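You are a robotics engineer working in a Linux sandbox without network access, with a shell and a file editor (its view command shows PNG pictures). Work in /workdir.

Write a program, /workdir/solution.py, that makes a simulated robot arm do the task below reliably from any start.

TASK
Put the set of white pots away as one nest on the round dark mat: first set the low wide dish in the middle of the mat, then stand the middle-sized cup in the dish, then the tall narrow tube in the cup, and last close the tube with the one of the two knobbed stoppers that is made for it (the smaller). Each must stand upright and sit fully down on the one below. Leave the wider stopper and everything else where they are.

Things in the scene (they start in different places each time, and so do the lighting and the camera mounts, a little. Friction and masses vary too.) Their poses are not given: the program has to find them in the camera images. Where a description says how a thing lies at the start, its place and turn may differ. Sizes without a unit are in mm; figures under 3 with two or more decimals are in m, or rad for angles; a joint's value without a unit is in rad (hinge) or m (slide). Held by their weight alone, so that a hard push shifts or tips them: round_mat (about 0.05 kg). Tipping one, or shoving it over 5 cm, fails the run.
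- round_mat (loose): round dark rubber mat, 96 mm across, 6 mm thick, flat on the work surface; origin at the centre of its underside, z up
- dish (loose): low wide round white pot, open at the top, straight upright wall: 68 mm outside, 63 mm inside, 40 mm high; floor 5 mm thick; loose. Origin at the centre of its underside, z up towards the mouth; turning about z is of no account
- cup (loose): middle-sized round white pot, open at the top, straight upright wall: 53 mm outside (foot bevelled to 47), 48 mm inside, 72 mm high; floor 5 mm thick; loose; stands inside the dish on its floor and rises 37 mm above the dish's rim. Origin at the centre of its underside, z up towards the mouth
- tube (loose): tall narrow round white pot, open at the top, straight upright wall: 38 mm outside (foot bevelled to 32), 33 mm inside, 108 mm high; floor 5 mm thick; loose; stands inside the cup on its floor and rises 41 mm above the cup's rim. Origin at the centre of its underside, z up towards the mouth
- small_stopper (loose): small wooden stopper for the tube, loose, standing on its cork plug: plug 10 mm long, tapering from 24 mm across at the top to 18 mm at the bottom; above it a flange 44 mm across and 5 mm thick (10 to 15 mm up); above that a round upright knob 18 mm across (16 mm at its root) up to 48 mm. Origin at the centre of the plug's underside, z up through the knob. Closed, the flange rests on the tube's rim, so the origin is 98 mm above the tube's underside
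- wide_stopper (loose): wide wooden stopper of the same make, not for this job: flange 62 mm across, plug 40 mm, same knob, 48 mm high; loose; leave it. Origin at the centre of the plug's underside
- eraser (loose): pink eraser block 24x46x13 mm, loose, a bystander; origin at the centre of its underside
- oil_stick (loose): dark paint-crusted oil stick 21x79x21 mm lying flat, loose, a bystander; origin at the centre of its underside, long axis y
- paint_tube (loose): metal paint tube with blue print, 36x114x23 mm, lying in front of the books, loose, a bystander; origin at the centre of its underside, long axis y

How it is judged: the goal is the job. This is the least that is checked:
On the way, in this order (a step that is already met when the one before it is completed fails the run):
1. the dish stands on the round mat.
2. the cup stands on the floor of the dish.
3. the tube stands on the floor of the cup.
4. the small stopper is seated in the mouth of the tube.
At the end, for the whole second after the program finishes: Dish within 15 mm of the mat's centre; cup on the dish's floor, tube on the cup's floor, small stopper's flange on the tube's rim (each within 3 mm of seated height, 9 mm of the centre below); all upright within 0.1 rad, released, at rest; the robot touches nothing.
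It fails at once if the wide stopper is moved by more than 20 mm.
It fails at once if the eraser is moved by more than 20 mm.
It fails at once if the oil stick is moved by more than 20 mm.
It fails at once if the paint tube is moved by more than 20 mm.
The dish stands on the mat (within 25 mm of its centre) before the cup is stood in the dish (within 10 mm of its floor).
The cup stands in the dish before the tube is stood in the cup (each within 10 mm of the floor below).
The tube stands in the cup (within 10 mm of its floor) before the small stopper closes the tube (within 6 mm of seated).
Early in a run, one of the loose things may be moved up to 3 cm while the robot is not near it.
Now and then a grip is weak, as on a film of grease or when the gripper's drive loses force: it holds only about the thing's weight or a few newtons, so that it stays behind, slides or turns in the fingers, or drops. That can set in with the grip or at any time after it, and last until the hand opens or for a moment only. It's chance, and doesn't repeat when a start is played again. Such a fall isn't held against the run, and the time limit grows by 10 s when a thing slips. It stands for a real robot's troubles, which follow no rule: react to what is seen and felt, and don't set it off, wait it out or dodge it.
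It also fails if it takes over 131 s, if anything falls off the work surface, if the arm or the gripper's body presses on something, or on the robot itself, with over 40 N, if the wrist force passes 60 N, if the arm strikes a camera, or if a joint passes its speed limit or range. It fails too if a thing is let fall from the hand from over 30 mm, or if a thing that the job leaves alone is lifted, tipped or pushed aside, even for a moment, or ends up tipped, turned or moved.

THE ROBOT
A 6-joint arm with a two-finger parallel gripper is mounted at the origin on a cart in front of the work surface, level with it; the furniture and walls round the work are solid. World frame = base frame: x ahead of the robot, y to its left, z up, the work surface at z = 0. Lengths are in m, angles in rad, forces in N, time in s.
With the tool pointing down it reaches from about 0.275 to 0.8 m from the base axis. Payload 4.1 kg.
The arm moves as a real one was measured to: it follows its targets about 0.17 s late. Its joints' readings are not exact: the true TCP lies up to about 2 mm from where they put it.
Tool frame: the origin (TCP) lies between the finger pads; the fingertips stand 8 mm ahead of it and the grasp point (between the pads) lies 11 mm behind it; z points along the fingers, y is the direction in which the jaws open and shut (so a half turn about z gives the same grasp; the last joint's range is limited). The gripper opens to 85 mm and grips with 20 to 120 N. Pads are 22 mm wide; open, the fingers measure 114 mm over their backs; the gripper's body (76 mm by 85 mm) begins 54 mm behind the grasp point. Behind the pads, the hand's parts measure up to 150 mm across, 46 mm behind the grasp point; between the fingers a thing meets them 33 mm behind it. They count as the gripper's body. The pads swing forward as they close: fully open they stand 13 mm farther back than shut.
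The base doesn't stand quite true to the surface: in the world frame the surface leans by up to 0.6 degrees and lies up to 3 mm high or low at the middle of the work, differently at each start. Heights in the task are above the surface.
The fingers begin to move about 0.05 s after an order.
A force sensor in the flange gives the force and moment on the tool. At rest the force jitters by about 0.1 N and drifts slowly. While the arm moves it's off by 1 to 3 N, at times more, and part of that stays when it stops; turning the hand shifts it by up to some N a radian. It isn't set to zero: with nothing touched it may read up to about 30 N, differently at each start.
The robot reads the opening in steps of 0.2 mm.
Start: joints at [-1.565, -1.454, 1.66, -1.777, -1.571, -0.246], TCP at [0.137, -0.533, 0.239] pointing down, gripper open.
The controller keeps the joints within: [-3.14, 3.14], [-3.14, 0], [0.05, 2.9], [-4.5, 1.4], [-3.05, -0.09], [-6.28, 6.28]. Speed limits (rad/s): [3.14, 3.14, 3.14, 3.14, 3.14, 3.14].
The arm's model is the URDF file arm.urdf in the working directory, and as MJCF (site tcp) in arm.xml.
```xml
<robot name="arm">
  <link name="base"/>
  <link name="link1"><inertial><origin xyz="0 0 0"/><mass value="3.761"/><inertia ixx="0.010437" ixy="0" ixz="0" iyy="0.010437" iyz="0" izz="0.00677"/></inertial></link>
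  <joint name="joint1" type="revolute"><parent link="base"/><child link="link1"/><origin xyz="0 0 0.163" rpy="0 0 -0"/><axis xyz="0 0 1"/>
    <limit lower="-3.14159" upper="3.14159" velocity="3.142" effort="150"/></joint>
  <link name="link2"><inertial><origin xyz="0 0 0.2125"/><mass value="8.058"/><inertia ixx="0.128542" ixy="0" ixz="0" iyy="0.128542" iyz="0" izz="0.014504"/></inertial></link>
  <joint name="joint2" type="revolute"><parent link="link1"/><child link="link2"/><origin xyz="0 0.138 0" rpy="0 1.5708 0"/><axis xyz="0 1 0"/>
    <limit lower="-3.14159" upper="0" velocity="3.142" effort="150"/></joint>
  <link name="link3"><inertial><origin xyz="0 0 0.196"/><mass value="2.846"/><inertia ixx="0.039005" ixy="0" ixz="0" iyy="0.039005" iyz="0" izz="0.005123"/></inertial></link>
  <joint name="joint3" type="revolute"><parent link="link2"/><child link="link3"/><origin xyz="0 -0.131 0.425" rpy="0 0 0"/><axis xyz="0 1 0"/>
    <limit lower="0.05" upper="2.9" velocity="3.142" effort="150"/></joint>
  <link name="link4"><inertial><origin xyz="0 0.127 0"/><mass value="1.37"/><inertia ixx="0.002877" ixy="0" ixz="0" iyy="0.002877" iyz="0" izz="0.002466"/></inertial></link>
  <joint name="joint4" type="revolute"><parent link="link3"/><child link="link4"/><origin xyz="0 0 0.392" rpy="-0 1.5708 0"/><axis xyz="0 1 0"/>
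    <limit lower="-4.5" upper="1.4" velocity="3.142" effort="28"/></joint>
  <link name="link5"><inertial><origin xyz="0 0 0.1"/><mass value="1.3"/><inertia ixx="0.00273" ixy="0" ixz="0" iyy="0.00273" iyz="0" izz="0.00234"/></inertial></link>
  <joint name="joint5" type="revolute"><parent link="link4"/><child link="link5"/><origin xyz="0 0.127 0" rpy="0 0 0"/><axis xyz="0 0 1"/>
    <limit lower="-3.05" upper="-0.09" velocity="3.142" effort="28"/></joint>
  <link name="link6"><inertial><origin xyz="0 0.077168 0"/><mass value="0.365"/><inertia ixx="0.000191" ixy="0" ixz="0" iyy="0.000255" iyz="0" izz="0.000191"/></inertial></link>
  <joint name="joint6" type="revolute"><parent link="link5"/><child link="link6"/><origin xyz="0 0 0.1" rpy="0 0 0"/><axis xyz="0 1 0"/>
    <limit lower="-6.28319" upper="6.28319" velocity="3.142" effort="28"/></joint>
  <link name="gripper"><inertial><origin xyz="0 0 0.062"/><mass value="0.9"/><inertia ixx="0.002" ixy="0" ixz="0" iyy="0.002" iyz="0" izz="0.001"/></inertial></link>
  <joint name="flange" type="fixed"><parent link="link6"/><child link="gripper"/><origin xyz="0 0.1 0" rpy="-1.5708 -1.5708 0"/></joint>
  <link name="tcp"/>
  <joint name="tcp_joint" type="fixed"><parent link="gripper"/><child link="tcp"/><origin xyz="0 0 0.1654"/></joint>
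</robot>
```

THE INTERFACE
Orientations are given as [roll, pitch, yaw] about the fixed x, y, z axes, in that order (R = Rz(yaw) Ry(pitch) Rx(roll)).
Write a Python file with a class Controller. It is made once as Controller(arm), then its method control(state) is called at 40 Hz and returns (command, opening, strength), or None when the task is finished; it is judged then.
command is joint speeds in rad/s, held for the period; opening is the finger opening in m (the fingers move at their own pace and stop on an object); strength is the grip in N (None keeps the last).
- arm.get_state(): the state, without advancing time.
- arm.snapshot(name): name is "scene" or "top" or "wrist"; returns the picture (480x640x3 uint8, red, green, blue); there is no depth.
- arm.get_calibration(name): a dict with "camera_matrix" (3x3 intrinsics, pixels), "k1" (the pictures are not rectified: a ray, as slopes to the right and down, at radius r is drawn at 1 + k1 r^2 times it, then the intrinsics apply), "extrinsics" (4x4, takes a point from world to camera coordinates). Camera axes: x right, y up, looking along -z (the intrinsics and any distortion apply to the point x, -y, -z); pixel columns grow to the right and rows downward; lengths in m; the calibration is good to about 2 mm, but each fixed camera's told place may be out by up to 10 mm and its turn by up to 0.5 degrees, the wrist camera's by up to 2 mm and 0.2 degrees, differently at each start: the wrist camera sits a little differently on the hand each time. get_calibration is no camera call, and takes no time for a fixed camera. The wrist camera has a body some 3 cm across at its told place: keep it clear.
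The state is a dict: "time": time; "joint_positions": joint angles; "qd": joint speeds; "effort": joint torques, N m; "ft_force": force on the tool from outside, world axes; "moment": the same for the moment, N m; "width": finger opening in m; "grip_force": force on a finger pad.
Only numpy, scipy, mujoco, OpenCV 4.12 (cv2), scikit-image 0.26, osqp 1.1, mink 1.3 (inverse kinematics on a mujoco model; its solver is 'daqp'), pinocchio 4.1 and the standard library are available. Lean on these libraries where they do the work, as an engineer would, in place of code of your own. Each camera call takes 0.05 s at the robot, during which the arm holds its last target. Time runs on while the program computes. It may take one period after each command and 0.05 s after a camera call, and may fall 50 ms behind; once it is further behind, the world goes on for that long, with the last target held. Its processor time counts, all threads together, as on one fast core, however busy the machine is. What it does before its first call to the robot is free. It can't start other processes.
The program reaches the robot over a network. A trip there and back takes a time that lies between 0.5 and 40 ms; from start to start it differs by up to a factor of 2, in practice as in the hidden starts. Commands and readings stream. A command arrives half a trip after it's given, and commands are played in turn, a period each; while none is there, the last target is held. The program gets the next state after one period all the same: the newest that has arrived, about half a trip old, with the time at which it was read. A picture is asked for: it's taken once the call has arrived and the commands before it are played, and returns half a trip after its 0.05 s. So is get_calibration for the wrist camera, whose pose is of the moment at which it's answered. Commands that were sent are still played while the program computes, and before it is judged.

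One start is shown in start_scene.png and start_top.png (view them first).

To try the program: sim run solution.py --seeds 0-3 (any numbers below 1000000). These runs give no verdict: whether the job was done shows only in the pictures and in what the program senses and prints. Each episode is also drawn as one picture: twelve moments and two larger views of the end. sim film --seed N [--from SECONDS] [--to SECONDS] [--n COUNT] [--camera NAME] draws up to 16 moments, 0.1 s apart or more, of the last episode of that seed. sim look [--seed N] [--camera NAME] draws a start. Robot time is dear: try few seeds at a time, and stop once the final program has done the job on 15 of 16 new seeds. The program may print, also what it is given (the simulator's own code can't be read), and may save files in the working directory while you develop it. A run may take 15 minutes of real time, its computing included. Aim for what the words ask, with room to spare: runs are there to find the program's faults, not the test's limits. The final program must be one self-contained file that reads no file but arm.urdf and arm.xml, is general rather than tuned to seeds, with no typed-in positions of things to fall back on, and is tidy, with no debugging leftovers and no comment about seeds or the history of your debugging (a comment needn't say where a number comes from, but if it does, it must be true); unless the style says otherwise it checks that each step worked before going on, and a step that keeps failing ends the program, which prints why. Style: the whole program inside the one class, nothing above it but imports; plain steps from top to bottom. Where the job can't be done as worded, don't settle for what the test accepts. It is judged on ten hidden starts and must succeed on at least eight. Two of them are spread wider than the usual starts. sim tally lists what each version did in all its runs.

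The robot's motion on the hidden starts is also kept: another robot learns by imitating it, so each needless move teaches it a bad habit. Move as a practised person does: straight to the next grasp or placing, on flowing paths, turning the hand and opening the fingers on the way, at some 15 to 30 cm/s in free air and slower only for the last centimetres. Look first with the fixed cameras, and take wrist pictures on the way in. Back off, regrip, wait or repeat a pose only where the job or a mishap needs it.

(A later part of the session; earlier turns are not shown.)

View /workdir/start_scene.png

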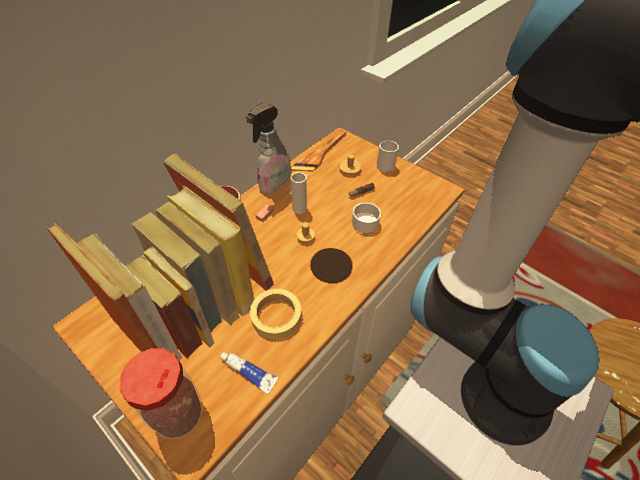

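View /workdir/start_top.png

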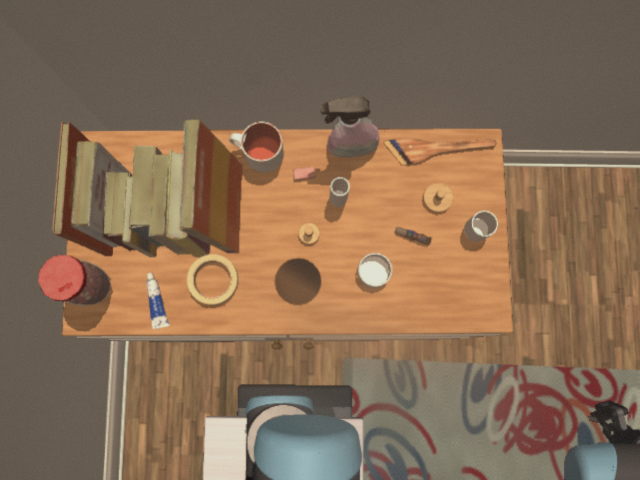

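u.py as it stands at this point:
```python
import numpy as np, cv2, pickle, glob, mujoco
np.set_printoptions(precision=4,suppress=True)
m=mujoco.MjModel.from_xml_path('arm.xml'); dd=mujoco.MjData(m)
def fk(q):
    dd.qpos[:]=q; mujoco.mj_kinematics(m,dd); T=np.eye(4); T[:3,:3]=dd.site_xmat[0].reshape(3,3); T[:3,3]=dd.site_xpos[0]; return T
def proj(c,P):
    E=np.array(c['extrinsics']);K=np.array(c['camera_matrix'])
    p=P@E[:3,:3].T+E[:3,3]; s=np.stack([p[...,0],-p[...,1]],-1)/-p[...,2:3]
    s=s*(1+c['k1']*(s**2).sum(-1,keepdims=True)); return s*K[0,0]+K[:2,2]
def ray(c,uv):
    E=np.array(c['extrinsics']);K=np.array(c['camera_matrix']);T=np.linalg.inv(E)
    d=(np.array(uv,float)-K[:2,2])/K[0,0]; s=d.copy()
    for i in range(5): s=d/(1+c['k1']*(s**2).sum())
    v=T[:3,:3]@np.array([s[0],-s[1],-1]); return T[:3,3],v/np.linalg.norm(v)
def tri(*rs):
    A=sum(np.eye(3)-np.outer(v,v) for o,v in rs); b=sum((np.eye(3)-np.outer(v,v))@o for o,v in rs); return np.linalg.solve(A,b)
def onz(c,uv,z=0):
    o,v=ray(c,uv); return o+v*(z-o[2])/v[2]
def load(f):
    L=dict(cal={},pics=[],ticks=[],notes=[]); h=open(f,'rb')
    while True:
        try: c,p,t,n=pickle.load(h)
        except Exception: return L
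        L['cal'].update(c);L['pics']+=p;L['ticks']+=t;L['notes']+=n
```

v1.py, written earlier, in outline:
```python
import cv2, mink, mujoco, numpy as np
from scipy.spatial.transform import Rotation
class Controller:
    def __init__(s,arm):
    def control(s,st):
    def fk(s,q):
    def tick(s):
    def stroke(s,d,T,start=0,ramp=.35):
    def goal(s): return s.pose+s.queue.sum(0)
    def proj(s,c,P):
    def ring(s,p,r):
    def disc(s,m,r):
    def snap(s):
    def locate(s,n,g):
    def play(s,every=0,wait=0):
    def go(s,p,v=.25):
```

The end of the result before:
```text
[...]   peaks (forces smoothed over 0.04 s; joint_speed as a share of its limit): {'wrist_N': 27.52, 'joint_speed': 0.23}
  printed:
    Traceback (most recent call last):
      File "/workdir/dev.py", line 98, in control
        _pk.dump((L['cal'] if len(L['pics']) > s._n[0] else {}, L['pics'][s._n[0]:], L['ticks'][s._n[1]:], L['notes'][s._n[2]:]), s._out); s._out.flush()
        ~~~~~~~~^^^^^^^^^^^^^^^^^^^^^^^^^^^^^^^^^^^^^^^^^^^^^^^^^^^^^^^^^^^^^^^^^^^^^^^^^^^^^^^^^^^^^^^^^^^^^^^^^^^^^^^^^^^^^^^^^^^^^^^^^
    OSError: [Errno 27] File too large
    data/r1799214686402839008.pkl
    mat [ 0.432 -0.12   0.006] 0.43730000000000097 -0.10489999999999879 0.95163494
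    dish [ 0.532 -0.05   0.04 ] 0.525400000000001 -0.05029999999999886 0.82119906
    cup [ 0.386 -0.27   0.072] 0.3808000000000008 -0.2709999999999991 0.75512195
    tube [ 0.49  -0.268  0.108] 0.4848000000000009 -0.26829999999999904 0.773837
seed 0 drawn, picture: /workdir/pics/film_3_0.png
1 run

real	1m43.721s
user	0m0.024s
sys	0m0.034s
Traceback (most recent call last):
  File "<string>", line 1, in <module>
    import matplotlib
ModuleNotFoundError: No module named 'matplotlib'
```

```bash
cd /workdir; ls -la data; df -h . | tail -1; python -c "
from u import *
L=load(sorted(glob.glob('data/r*'))[0]); W=[p for p in L['pics'] if p['name']=='wrist']; print(len(W))
ims=[]
for i,p in enumerate(W):
    v=cv2.resize(p['im'][...,::-1],(240,180),interpolation=cv2.INTER_AREA); cv2.putText(v,f'{i} z{fk(p[\"after\"][\"joint_positions\"])[2,3]*1e3:.0f}',(3,14),0,.5,(255,255,255)); ims.append(v)
ims+=[ims[0]*0]*(-len(ims)%8)
cv2.imwrite('m.png',np.vstack([np.hstack(ims[i:i+8]) for i in range(0,len(ims),8)]))
for p in W[:12]: k=p['tick']; print([round(t['time'],4) for t in L['ticks'][k-1:k+4]],p['after']['time'])
"
```

View /workdir/m.png

View /workdir/pics/film_3_0.png

```text
total 178988
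drwxr-xr-x 2 agent agent      4096 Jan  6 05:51 .
drwxr-xr-x 5 agent agent      4096 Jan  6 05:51 ..
-rw-r--r-- 1 agent agent 110621194 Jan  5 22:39 looks.pkl
-rw-r--r-- 1 agent agent   2766468 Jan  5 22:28 p1799188138088997111.pkl
-rw-r--r-- 1 agent agent   2766468 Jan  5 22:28 p1799188138091216000.pkl
-rw-r--r-- 1 agent agent  67108864 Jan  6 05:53 r1799214686402839008.pkl
/dev/vda        252G  2.9G   79G   4% /
65
[0.5917, 0.6167, 0.7167, 0.7417, 0.7667] 0.6917
[0.9667, 0.9917, 1.1, 1.125, 1.15] 1.075
[1.35, 1.375, 1.4833, 1.5083, 1.5333] 1.4583
[1.7333, 1.7583, 1.8583, 1.8833, 1.9083] 1.8333
[2.1083, 2.1333, 2.2333, 2.2583, 2.2833] 2.2083
[2.4833, 2.5083, 2.6167, 2.6417, 2.6667] 2.5917
[2.8667, 2.8917, 3.0, 3.025, 3.05] 2.975
[3.55, 3.575, 3.675, 3.7, 3.725] 3.65
[3.85, 3.875, 3.9833, 4.0083, 4.0333] 3.9583
[4.2333, 4.2583, 4.3667, 4.3917, 4.4167] 4.3417
[4.9167, 4.9417, 5.0417, 5.0667, 5.0917] 5.0167
[5.0667, 5.0917, 5.2, 5.225, 5.25] 5.175
```

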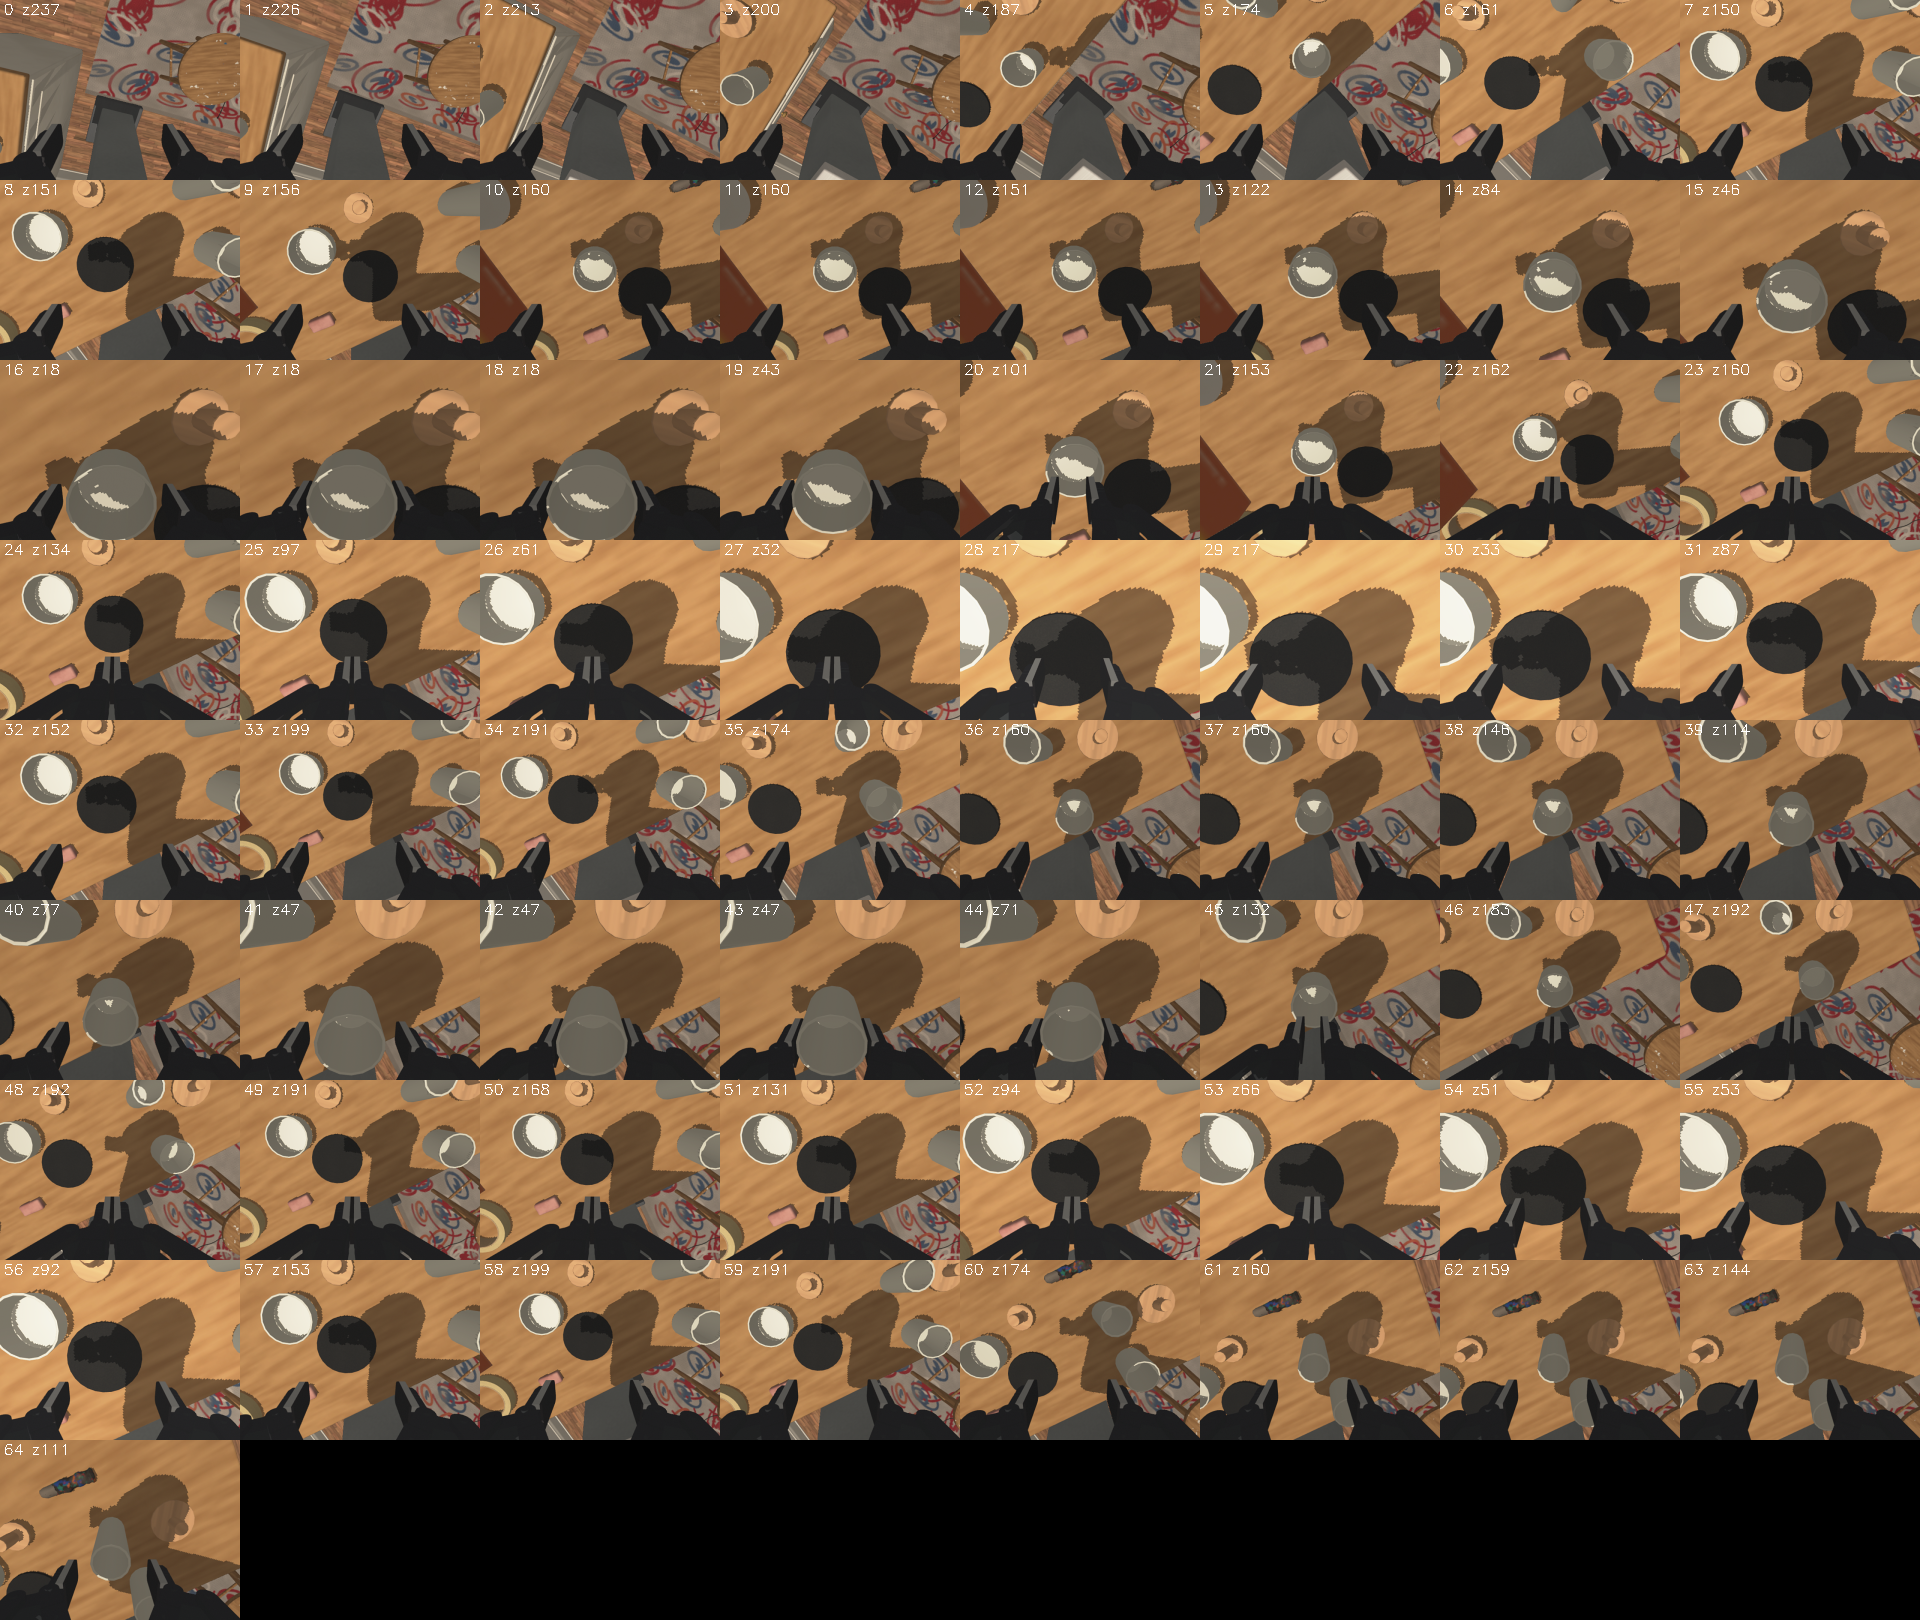

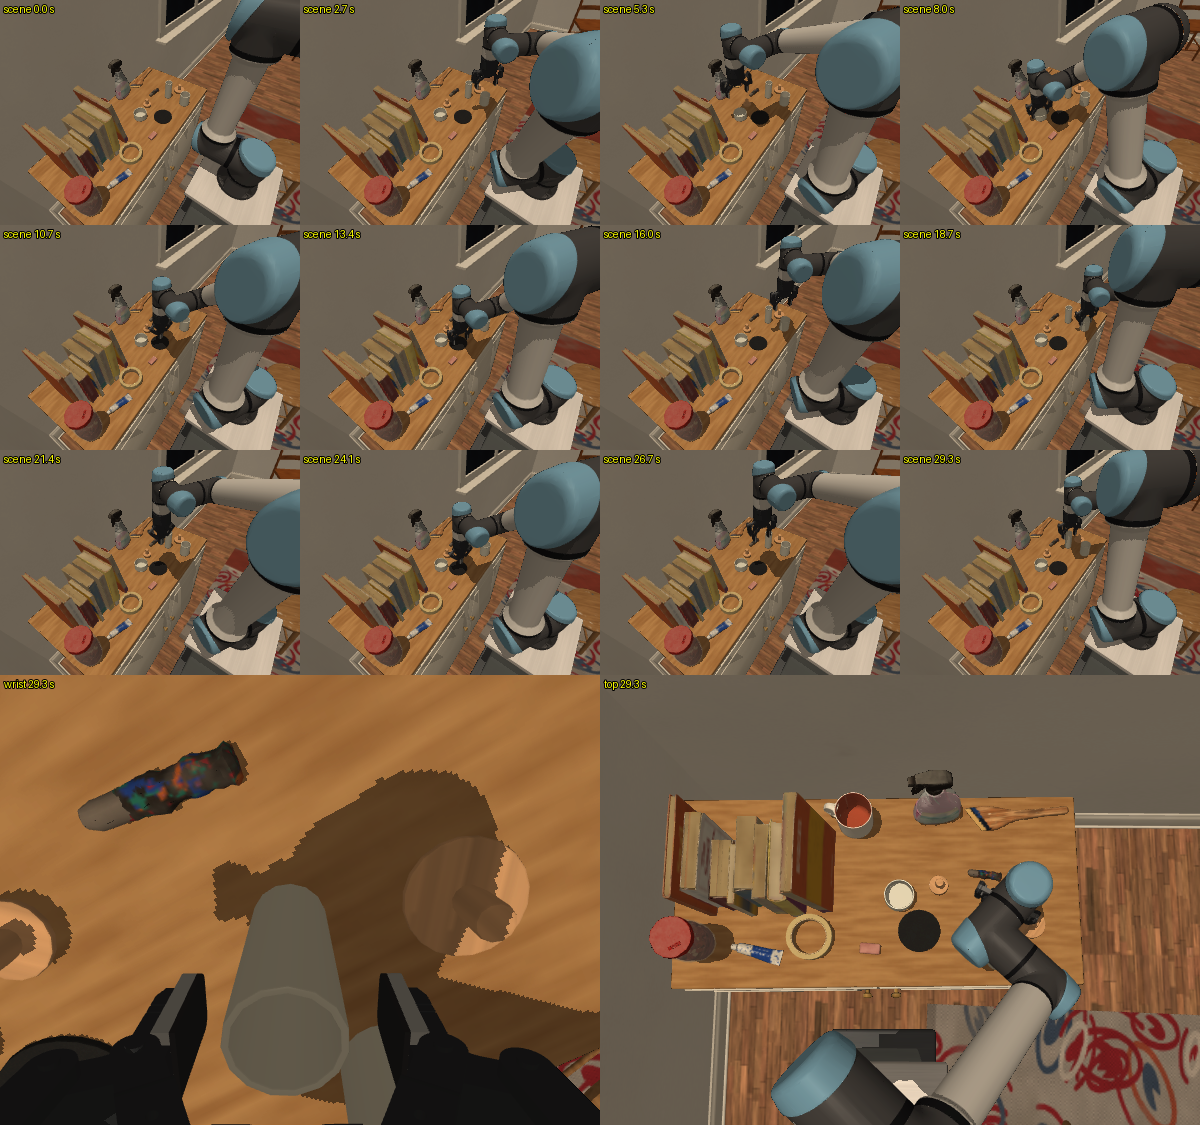

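```bash
cd /workdir; python -c "
from u import *
L=load(sorted(glob.glob('data/r*'))[0]); T=L['ticks']
ks=[k for k in range(1,len(T)) if T[k]['cmd'][1]==0 and T[k-1]['cmd'][1]>0]
for k0 in ks:
  print()
  for t in T[k0-14:k0+56:2]:
    p=fk(t['joint_positions'])[:3,3]; print(f\"{t['time']:.3f}\",np.round(p*1e3,1),np.round((t['pose'][:3]-p)*1e3,1),f\"w{t['width']*1e3:.1f} g{t['grip_force']:.1f}\",np.round(t['ft_force'],1))
W=[p for p in L['pics'] if p['name']=='wrist']
cv2.imwrite('m.png',np.vstack([np.hstack([W[i]['im'][...,::-1] for i in r]) for r in ((13,15,18),(39,43,64))]))
"
```

View /workdir/m.png

```text

6.600 [525.3 -50.3  36.1] [  0.1  -0.  -16.7] w85.0 g0.0 [ -1.    5.5 -11.5]
6.650 [525.5 -50.3  32.2] [ -0.1   0.  -14.3] w85.0 g0.0 [ -0.2   6.  -11.7]
6.700 [525.5 -50.3  28.1] [ -0.1   0.  -10.6] w85.0 g0.0 [  0.4   6.4 -11.6]
6.750 [525.4 -50.3  24.5] [ 0. -0. -7.] w85.0 g0.0 [ -1.    6.2 -11.7]
6.800 [525.4 -50.3  21.9] [-0.   0.  -4.4] w85.0 g0.0 [ -1.6   6.1 -12.1]
6.850 [525.3 -50.3  20. ] [ 0.1 -0.  -2.5] w85.0 g0.0 [ -0.4   6.2 -12. ]
6.900 [525.3 -50.3  18.9] [ 0.1 -0.  -1.4] w85.0 g0.0 [ -1.3   6.2 -10.7]
6.950 [525.3 -50.3  18.3] [ 0.1 -0.  -0.8] w85.0 g0.0 [ -1.2   6.4 -11.1]
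7.075 [525.4 -50.3  17.7] [ 0.  -0.  -0.2] w85.0 g0.0 [ -1.1   6.2 -11.6]
7.125 [525.4 -50.3  17.6] [ 0.  -0.  -0.1] w82.6 g0.0 [ -1.3   6.1 -11.7]
7.175 [525.4 -50.3  17.6] [-0.  -0.  -0.1] w76.2 g0.0 [ -1.4   6.6 -11.7]
7.225 [525.4 -50.3  17.5] [-0. -0. -0.] w69.4 g2.5 [ 1.4 11.9 -8.2]
7.275 [525.8 -50.4  17.9] [-0.4  0.1 -0.4] w68.3 g32.5 [-1.2  6.2 -6.8]
7.325 [525.8 -50.4  18. ] [-0.4  0.1 -0.5] w68.3 g32.5 [-1.   6.1 -5.8]
7.375 [525.8 -50.4  17.9] [-0.4  0.1 -0.4] w68.3 g32.5 [-0.7  6.1 -6. ]
7.425 [525.7 -50.4  17.9] [-0.3  0.1 -0.4] w68.3 g33.3 [-0.5  6.  -9.2]
7.475 [525.7 -50.4  17.8] [-0.3  0.1 -0.3] w68.4 g28.0 [  0.4   6.  -12.1]
7.525 [525.5 -50.3  17.7] [-0.1  0.  -0.2] w68.9 g12.4 [ -0.1   6.2 -11.2]
7.575 [525.5 -50.3  17.6] [-0.1  0.  -0.1] w69.1 g10.6 [ -0.2   6.4 -11. ]
7.625 [525.5 -50.3  17.6] [-0.1  0.  -0.1] w69.1 g10.5 [ -0.3   6.4 -11.4]
7.675 [525.5 -50.3  17.6] [-0.1  0.  -0.1] w69.1 g10.4 [ -0.3   6.3 -10.9]
7.725 [525.5 -50.3  17.6] [-0.1  0.  -0.1] w69.1 g10.4 [ -0.4   6.1 -10.9]
7.858 [525.5 -50.3  17.6] [-0.1  0.   0.6] w69.1 g10.4 [ -0.3   6.2 -11.1]
7.908 [525.5 -50.3  17.6] [-0.1  0.   3.1] w69.1 g10.4 [ -0.2   6.2 -11.3]
8.042 [525.4 -50.3  18.2] [ 0.  -0.   7.9] w69.1 g9.2 [ -0.6   6.8 -12.6]
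8.092 [525.3 -50.2  18.7] [ 0.1 -0.1 16.2] w69.1 g7.3 [ -0.4   6.9 -12.4]
8.142 [525.3 -50.2  20.1] [ 0.1 -0.1 26. ] w68.3 g3.7 [ -1.    6.2 -12.5]
8.192 [525.1 -50.2  23.3] [ 0.3 -0.1 35.2] w66.0 g11.0 [ -0.7   6.9 -13.9]
8.242 [525.1 -50.2  28.8] [ 0.3 -0.1 42.3] w66.0 g9.0 [ -1.1   5.9 -13.6]
8.375 [525.8 -50.4  51.2] [-0.4  0.1 32.5] w59.6 g0.0 [ -1.5   5.2 -11. ]
8.425 [525.8 -50.4  57.5] [-0.4  0.1 38.8] w52.2 g0.0 [ -0.8   5.6 -12.1]
8.475 [525.5 -50.3  64.3] [-0.1  0.  44.6] w44.4 g0.0 [ -1.2   5.6 -12.8]
8.525 [525.5 -50.3  73.1] [-0.1  0.  48.4] w36.7 g0.0 [ -1.4   6.8 -13.6]
8.575 [525.6 -50.4  83.4] [-0.2  0.1 50.5] w28.8 g0.0 [ -0.7   5.4 -13.8]
8.700 [526.1 -50.5 110.9] [-0.7  0.2 34.3] w8.7 g0.0 [-0.9  5.5 -9.6]

17.825 [ 380.8 -271.    66.3] [  0.   -0.  -17.3] w75.0 g0.0 [ -0.5   6.3 -11.4]
17.875 [ 380.9 -271.1   62.1] [ -0.1   0.1 -14.7] w75.0 g0.0 [ -0.5   6.5 -12.4]
17.925 [ 380.9 -271.1   57.9] [ -0.1   0.1 -10.9] w75.0 g0.0 [ -0.6   6.4 -11.4]
17.975 [ 380.8 -271.    54.2] [-0.   0.  -7.2] w75.0 g0.0 [ -1.4   6.3 -11.3]
18.025 [ 380.8 -271.    51.4] [ 0.  -0.  -4.4] w75.0 g0.0 [ -0.4   6.  -11.8]
18.075 [ 380.8 -271.    49.6] [ 0.  -0.  -2.6] w75.0 g0.0 [ -0.5   6.9 -11.6]
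18.125 [ 380.8 -271.    48.5] [ 0.  -0.  -1.5] w75.0 g0.0 [ -0.6   6.5 -11.8]
18.175 [ 380.8 -271.    47.8] [ 0.  -0.  -0.8] w75.0 g0.0 [ -0.4   6.3 -12.3]
18.308 [ 380.8 -271.    47.2] [ 0.  -0.  -0.2] w75.0 g0.0 [ -0.9   5.5 -11.6]
18.358 [ 380.8 -271.    47.1] [-0.  -0.  -0.1] w72.6 g0.0 [ -0.8   5.7 -11.9]
18.408 [ 380.8 -271.    47.1] [-0.  -0.  -0.1] w65.7 g0.0 [ -0.8   5.6 -11.8]
18.458 [ 380.8 -271.    47. ] [-0. -0. -0.] w58.4 g0.0 [ -0.9   5.6 -11.8]
18.508 [ 380.8 -271.    47. ] [-0. -0. -0.] w51.4 g25.2 [-9.8  5.5 16.2]
18.558 [ 380.9 -271.1   47.2] [-0.1  0.1 -0.2] w51.2 g32.8 [-1.1  5.5 -7.9]
18.608 [ 380.9 -271.1   47.2] [-0.1  0.1 -0.2] w51.2 g32.8 [-1.   5.4 -8.2]
18.658 [ 380.9 -271.1   47.2] [-0.1  0.1 -0.2] w51.2 g32.8 [-0.6  5.7 -8.7]
18.708 [ 380.9 -271.1   47.2] [-0.1  0.1 -0.2] w51.2 g32.5 [  0.4   7.2 -10.8]
18.758 [ 380.9 -271.1   47.2] [-0.1  0.1 -0.2] w51.2 g32.6 [-1.   5.8 -9.2]
18.808 [ 380.9 -271.1   47.1] [-0.1  0.1 -0.1] w51.5 g14.5 [ -0.7   5.7 -10.4]
18.858 [ 380.9 -271.1   47.1] [-0.1  0.1 -0.1] w51.5 g12.6 [ -0.8   5.7 -10.3]
18.908 [ 380.9 -271.1   47.1] [-0.1  0.1 -0.1] w51.5 g12.3 [ -0.6   5.5 -10.4]
18.958 [ 380.9 -271.1   47.1] [-0.1  0.1 -0.1] w51.5 g12.2 [ -0.8   5.4 -10.2]
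19.092 [ 380.9 -271.1   47.1] [-0.1  0.1  0.6] w51.5 g12.2 [ -0.9   5.3 -10.5]
19.142 [ 380.9 -271.1   47.1] [-0.1  0.1  3.1] w51.5 g12.2 [ -1.    5.3 -10.7]
19.267 [ 380.8 -271.    47.6] [ 0. -0.  8.] w51.5 g11.8 [ -1.    5.9 -12.9]
19.317 [ 380.7 -270.9   48.1] [ 0.1 -0.1 16.2] w51.5 g11.6 [ -1.1   5.6 -13.6]
19.367 [ 380.7 -270.9   49.5] [ 0.1 -0.1 26.1] w51.5 g11.1 [ -1.6   5.3 -14.9]
19.417 [ 380.6 -270.8   52.8] [ 0.2 -0.2 35.2] w51.5 g9.9 [ -0.8   6.  -14.3]
19.467 [ 380.6 -270.8   58.3] [ 0.2 -0.2 42.3] w51.5 g8.3 [ -1.6   6.  -14. ]
19.592 [ 381.  -271.3   79.4] [-0.2  0.3 33.7] w49.9 g1.4 [  0.4   9.2 -10.9]
19.642 [ 381.1 -271.3   86.1] [-0.3  0.3 39.7] w42.2 g0.0 [ -1.2   7.  -12.2]
19.692 [ 380.9 -271.1   93.3] [-0.1  0.1 45.1] w34.3 g0.0 [ -0.9   5.4 -13.6]
19.742 [ 380.9 -271.1  102.3] [-0.1  0.1 48.7] w26.4 g0.0 [ -1.8   6.1 -12.9]
19.792 [ 381.  -271.2  112.8] [-0.2  0.2 50.6] w18.4 g0.0 [ -1.6   6.2 -13. ]
19.925 [ 381.3 -271.6  141.7] [-0.5  0.7 32.9] w0.2 g0.0 [-1.3  5.6 -9.7]
```

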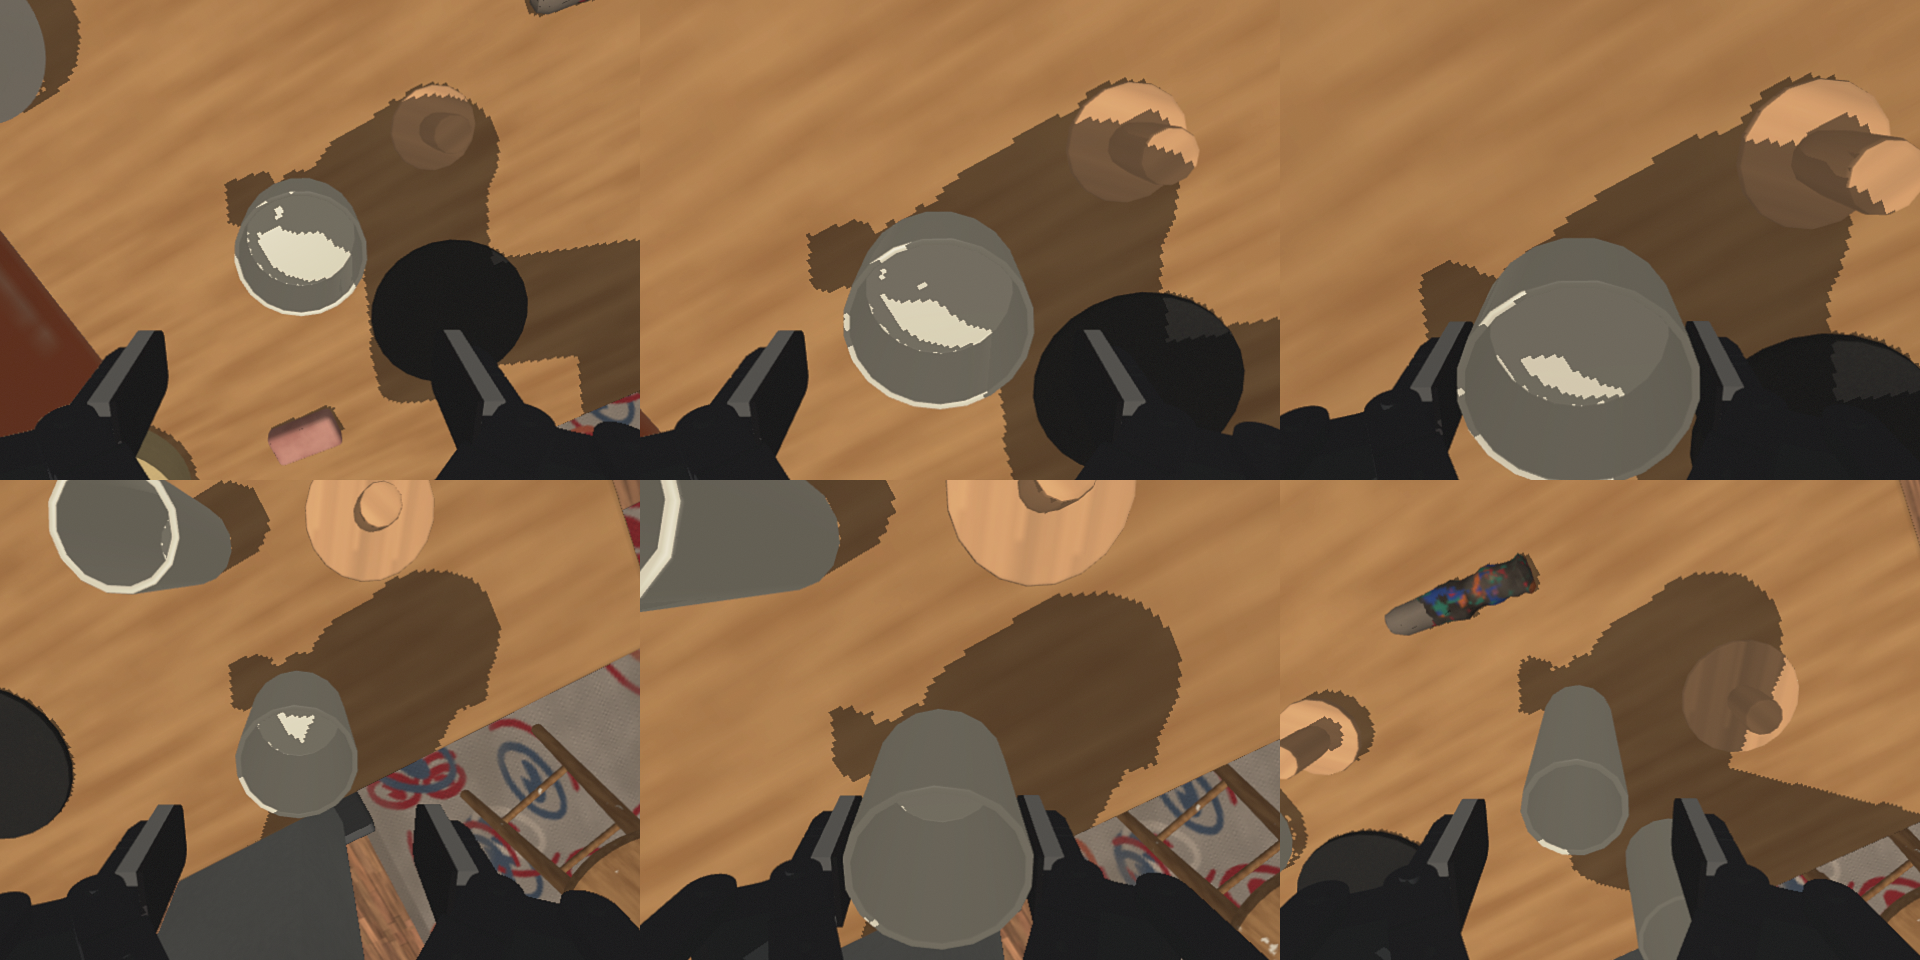

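```bash
cd /workdir; cat > fit.py <<'E'
from u import *
import time
from v1 import Controller as C
from scipy import ndimage
s=C(None)
L=load(sorted(glob.glob('data/r*'))[0]); T=L['ticks']; W=[p for p in L['pics'] if p['name']=='wrist']
wc=L['cal']['wrist']; mount=np.linalg.inv(wc['extrinsics']@fk(T[0]['joint_positions']))
def cam(p,lag):
    a=p['after'];b=T[p['tick']]
    from scipy.interpolate import CubicHermiteSpline as H
    q=H([b['time'],a['time']],[b['joint_positions'],a['joint_positions']],[b['qd'],a['qd']])(a['time']-lag)
    return dict(wc,extrinsics=np.linalg.inv(fk(q)@mount))
def locate(im,c,n,g):
    r=s.TH[n][0]*.99;pot=n in('dish','cup','tube');res=.0008
    a=np.arange(-r-.03,r+.03,res);X,Y=np.meshgrid(a+g[0],a+g[1],indexing='ij')
    p=cv2.remap(im,s.proj(c,np.dstack([X,Y,X*0+g[2]])),None,1).astype(np.float32)
    S=s.ring(p*2,(r-pot*.00125)/res)*(np.hypot(X-g[0],Y-g[1])<.025); i=np.unravel_index(S.argmax(),S.shape)
    ctr=np.array([X[i],Y[i],g[2]]); eye=np.linalg.inv(c['extrinsics'])[:3,3]
    th=np.linspace(0,2*np.pi,120,endpoint=False);N=np.c_[np.cos(th),np.sin(th),0*th];A=np.c_[N[:,:2],np.ones(120)]
    f=im.astype(np.float32)
    for reach in (.003,.0015):
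        d=np.linspace(-reach,reach,41); P=ctr+r*N
        Q=P-.0025*N if pot else P-np.outer(((eye-P)*N).sum(1)>0,[0,0,.006 if n=='mat' else .005])
        E=[np.linalg.norm(ndimage.gaussian_filter1d(cv2.remap(f,s.proj(c,B[:,None]+d[None,:,None]*N[:,None]),None,1),.0003/(d[1]-d[0]),1,order=1,mode='nearest'),axis=2)/(d[1]-d[0])*1e-3 for B in (P,Q)]
        R=(E[0]+3)*(E[1]+3); k=R.argmax(1); off=d[k]; ok=(k>1)&(k<39)&(R.max(1)>36)
        w=ok*1.
        for sc in (.002,.001,.0006,.0004,.0004,.0004):
            x=np.linalg.lstsq(A*w[:,None],off*w,rcond=None)[0]; e=off-A@x; w=ok/(1+(e/sc)**2)
        ctr=eye+(ctr+[x[0],x[1],0]-eye)*r/(r+x[2])
    return ctr,(ok&(abs(e)<.0005)).mean(),S[i]
if __name__=='__main__':
  G=dict(mat=[.437,-.105,.004],dish=[.525,-.05,.038],cup=[.381,-.271,.07],tube=[.485,-.268,.106],small=[.545,-.142,.013])
  for lag in (0,.025,.04,.05,.06,.075):
    P=np.array([locate(W[i]['im'],cam(W[i],lag),'mat',G['mat'])[0] for i in (5,6,7,8,9,22,23,24,25,31,32,33,34,35,48,49,50,51,56,57,58,59)]); print(lag,P.mean(0),P.std(0)*1e3)
  for n,ii in dict(mat=(4,5,6,7,24,25,26,27,29),dish=(7,8,9,10,12,13,14,15,16,17,18),cup=(4,5,6,35,36,38,39,40,41,42),tube=(60,61,63,64),small=(9,10,12,13,14,15,16,22)).items():
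    for i in ii:
        t=time.time();c,q,sc=locate(W[i]['im'],cam(W[i],.05),n,G[n]);print(n,i,np.round(c*1e3,1),round(q,2),round(sc,2),round(time.time()-t,3))
E
python fit.py
```

```text
0 [ 0.4395 -0.0997  0.0073] [5.5317 8.0979 3.6376]
0.025 [ 0.4402 -0.1007  0.0095] [4.2932 6.44   2.9272]
0.04 [ 0.4402 -0.1008  0.0103] [4.1872 6.6214 1.9035]
0.05 [ 0.4403 -0.101   0.0106] [4.2715 6.8373 0.9987]
0.06 [ 0.4402 -0.101   0.0105] [4.4468 7.3655 0.8753]
0.075 [ 0.44   -0.1012  0.0104] [4.8951 8.4181 2.2414]
mat 4 [ 429.6 -118.7    9.7] 0.51 0.5 0.024
mat 5 [ 429.7 -117.8   11.1] 0.84 0.86 0.018
mat 6 [ 429.6 -117.8   11. ] 0.92 0.84 0.018
mat 7 [ 437.8 -105.7   10.4] 0.98 0.85 0.018
mat 24 [ 437.5 -105.5    8.8] 0.98 0.93 0.018
mat 25 [ 437.4 -105.8    8.7] 0.91 0.74 0.016
mat 26 [ 437.3 -106.1    9.7] 0.84 0.54 0.019
mat 27 [ 437.2 -106.3    9.5] 0.73 0.52 0.018
mat 29 [442.4 -96.9   9.2] 0.74 0.48 0.016
dish 7 [526.2 -51.   46.4] 1.0 0.92 0.014
dish 8 [526.6 -50.7  46.3] 0.99 0.91 0.014
dish 9 [527.7 -49.2  45.6] 0.98 0.86 0.014
dish 10 [525.9 -49.7  44.8] 0.92 0.78 0.014
dish 12 [525.6 -49.8  44.2] 0.92 0.81 0.014
dish 13 [525.7 -50.   44.7] 0.93 0.74 0.013
dish 14 [525.6 -50.3  43.5] 0.96 0.74 0.014
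dish 15 [525.6 -50.6  43.5] 0.98 0.72 0.014
dish 16 [525.5 -50.9  44.7] 0.94 0.57 0.012
dish 17 [525.5 -51.4  44.7] 0.91 0.59 0.013
dish 18 [525.5 -51.4  44.7] 0.92 0.58 0.014
cup 4 [ 383.1 -270.6   75.9] 0.99 0.97 0.012
cup 5 [ 383.9 -268.4   74.6] 0.97 0.9 0.012
cup 6 [ 383.3 -268.6   73.2] 0.97 0.87 0.012
cup 35 [ 381.6 -271.9   73.6] 0.98 0.85 0.012
cup 36 [ 382.7 -270.4   75.1] 0.96 0.8 0.012
cup 38 [ 382.5 -270.4   74.3] 0.94 0.83 0.012
cup 39 [ 382.4 -270.6   73.8] 0.92 0.81 0.013
cup 40 [ 382.3 -270.8   74.9] 0.94 0.72 0.012
cup 41 [ 382.1 -271.    75. ] 0.98 0.72 0.013
cup 42 [ 381.4 -272.4   75.1] 0.97 0.72 0.012
tube 60 [ 486.9 -270.   109.2] 0.98 0.87 0.011
tube 61 [ 486.8 -267.9  111. ] 0.99 0.84 0.011
tube 63 [ 486.6 -268.   110.1] 1.0 0.84 0.01
tube 64 [ 486.5 -268.2  110.8] 1.0 0.81 0.01
small 9 [ 548.2 -139.    11.8] 0.99 0.91 0.012
small 10 [ 545.1 -140.6   12.4] 1.0 0.91 0.012
small 12 [ 544.8 -140.7   11.9] 0.98 0.89 0.012
small 13 [ 544.7 -141.1   11.9] 0.92 0.8 0.013
small 14 [ 544.5 -141.4   11.5] 0.88 0.8 0.012
small 15 [ 544.4 -141.7   12.4] 0.87 0.76 0.009
small 16 [ 544.4 -142.    14.7] 0.83 0.64 0.01
small 22 [ 544.2 -141.5   11.5] 0.98 0.87 0.011
```

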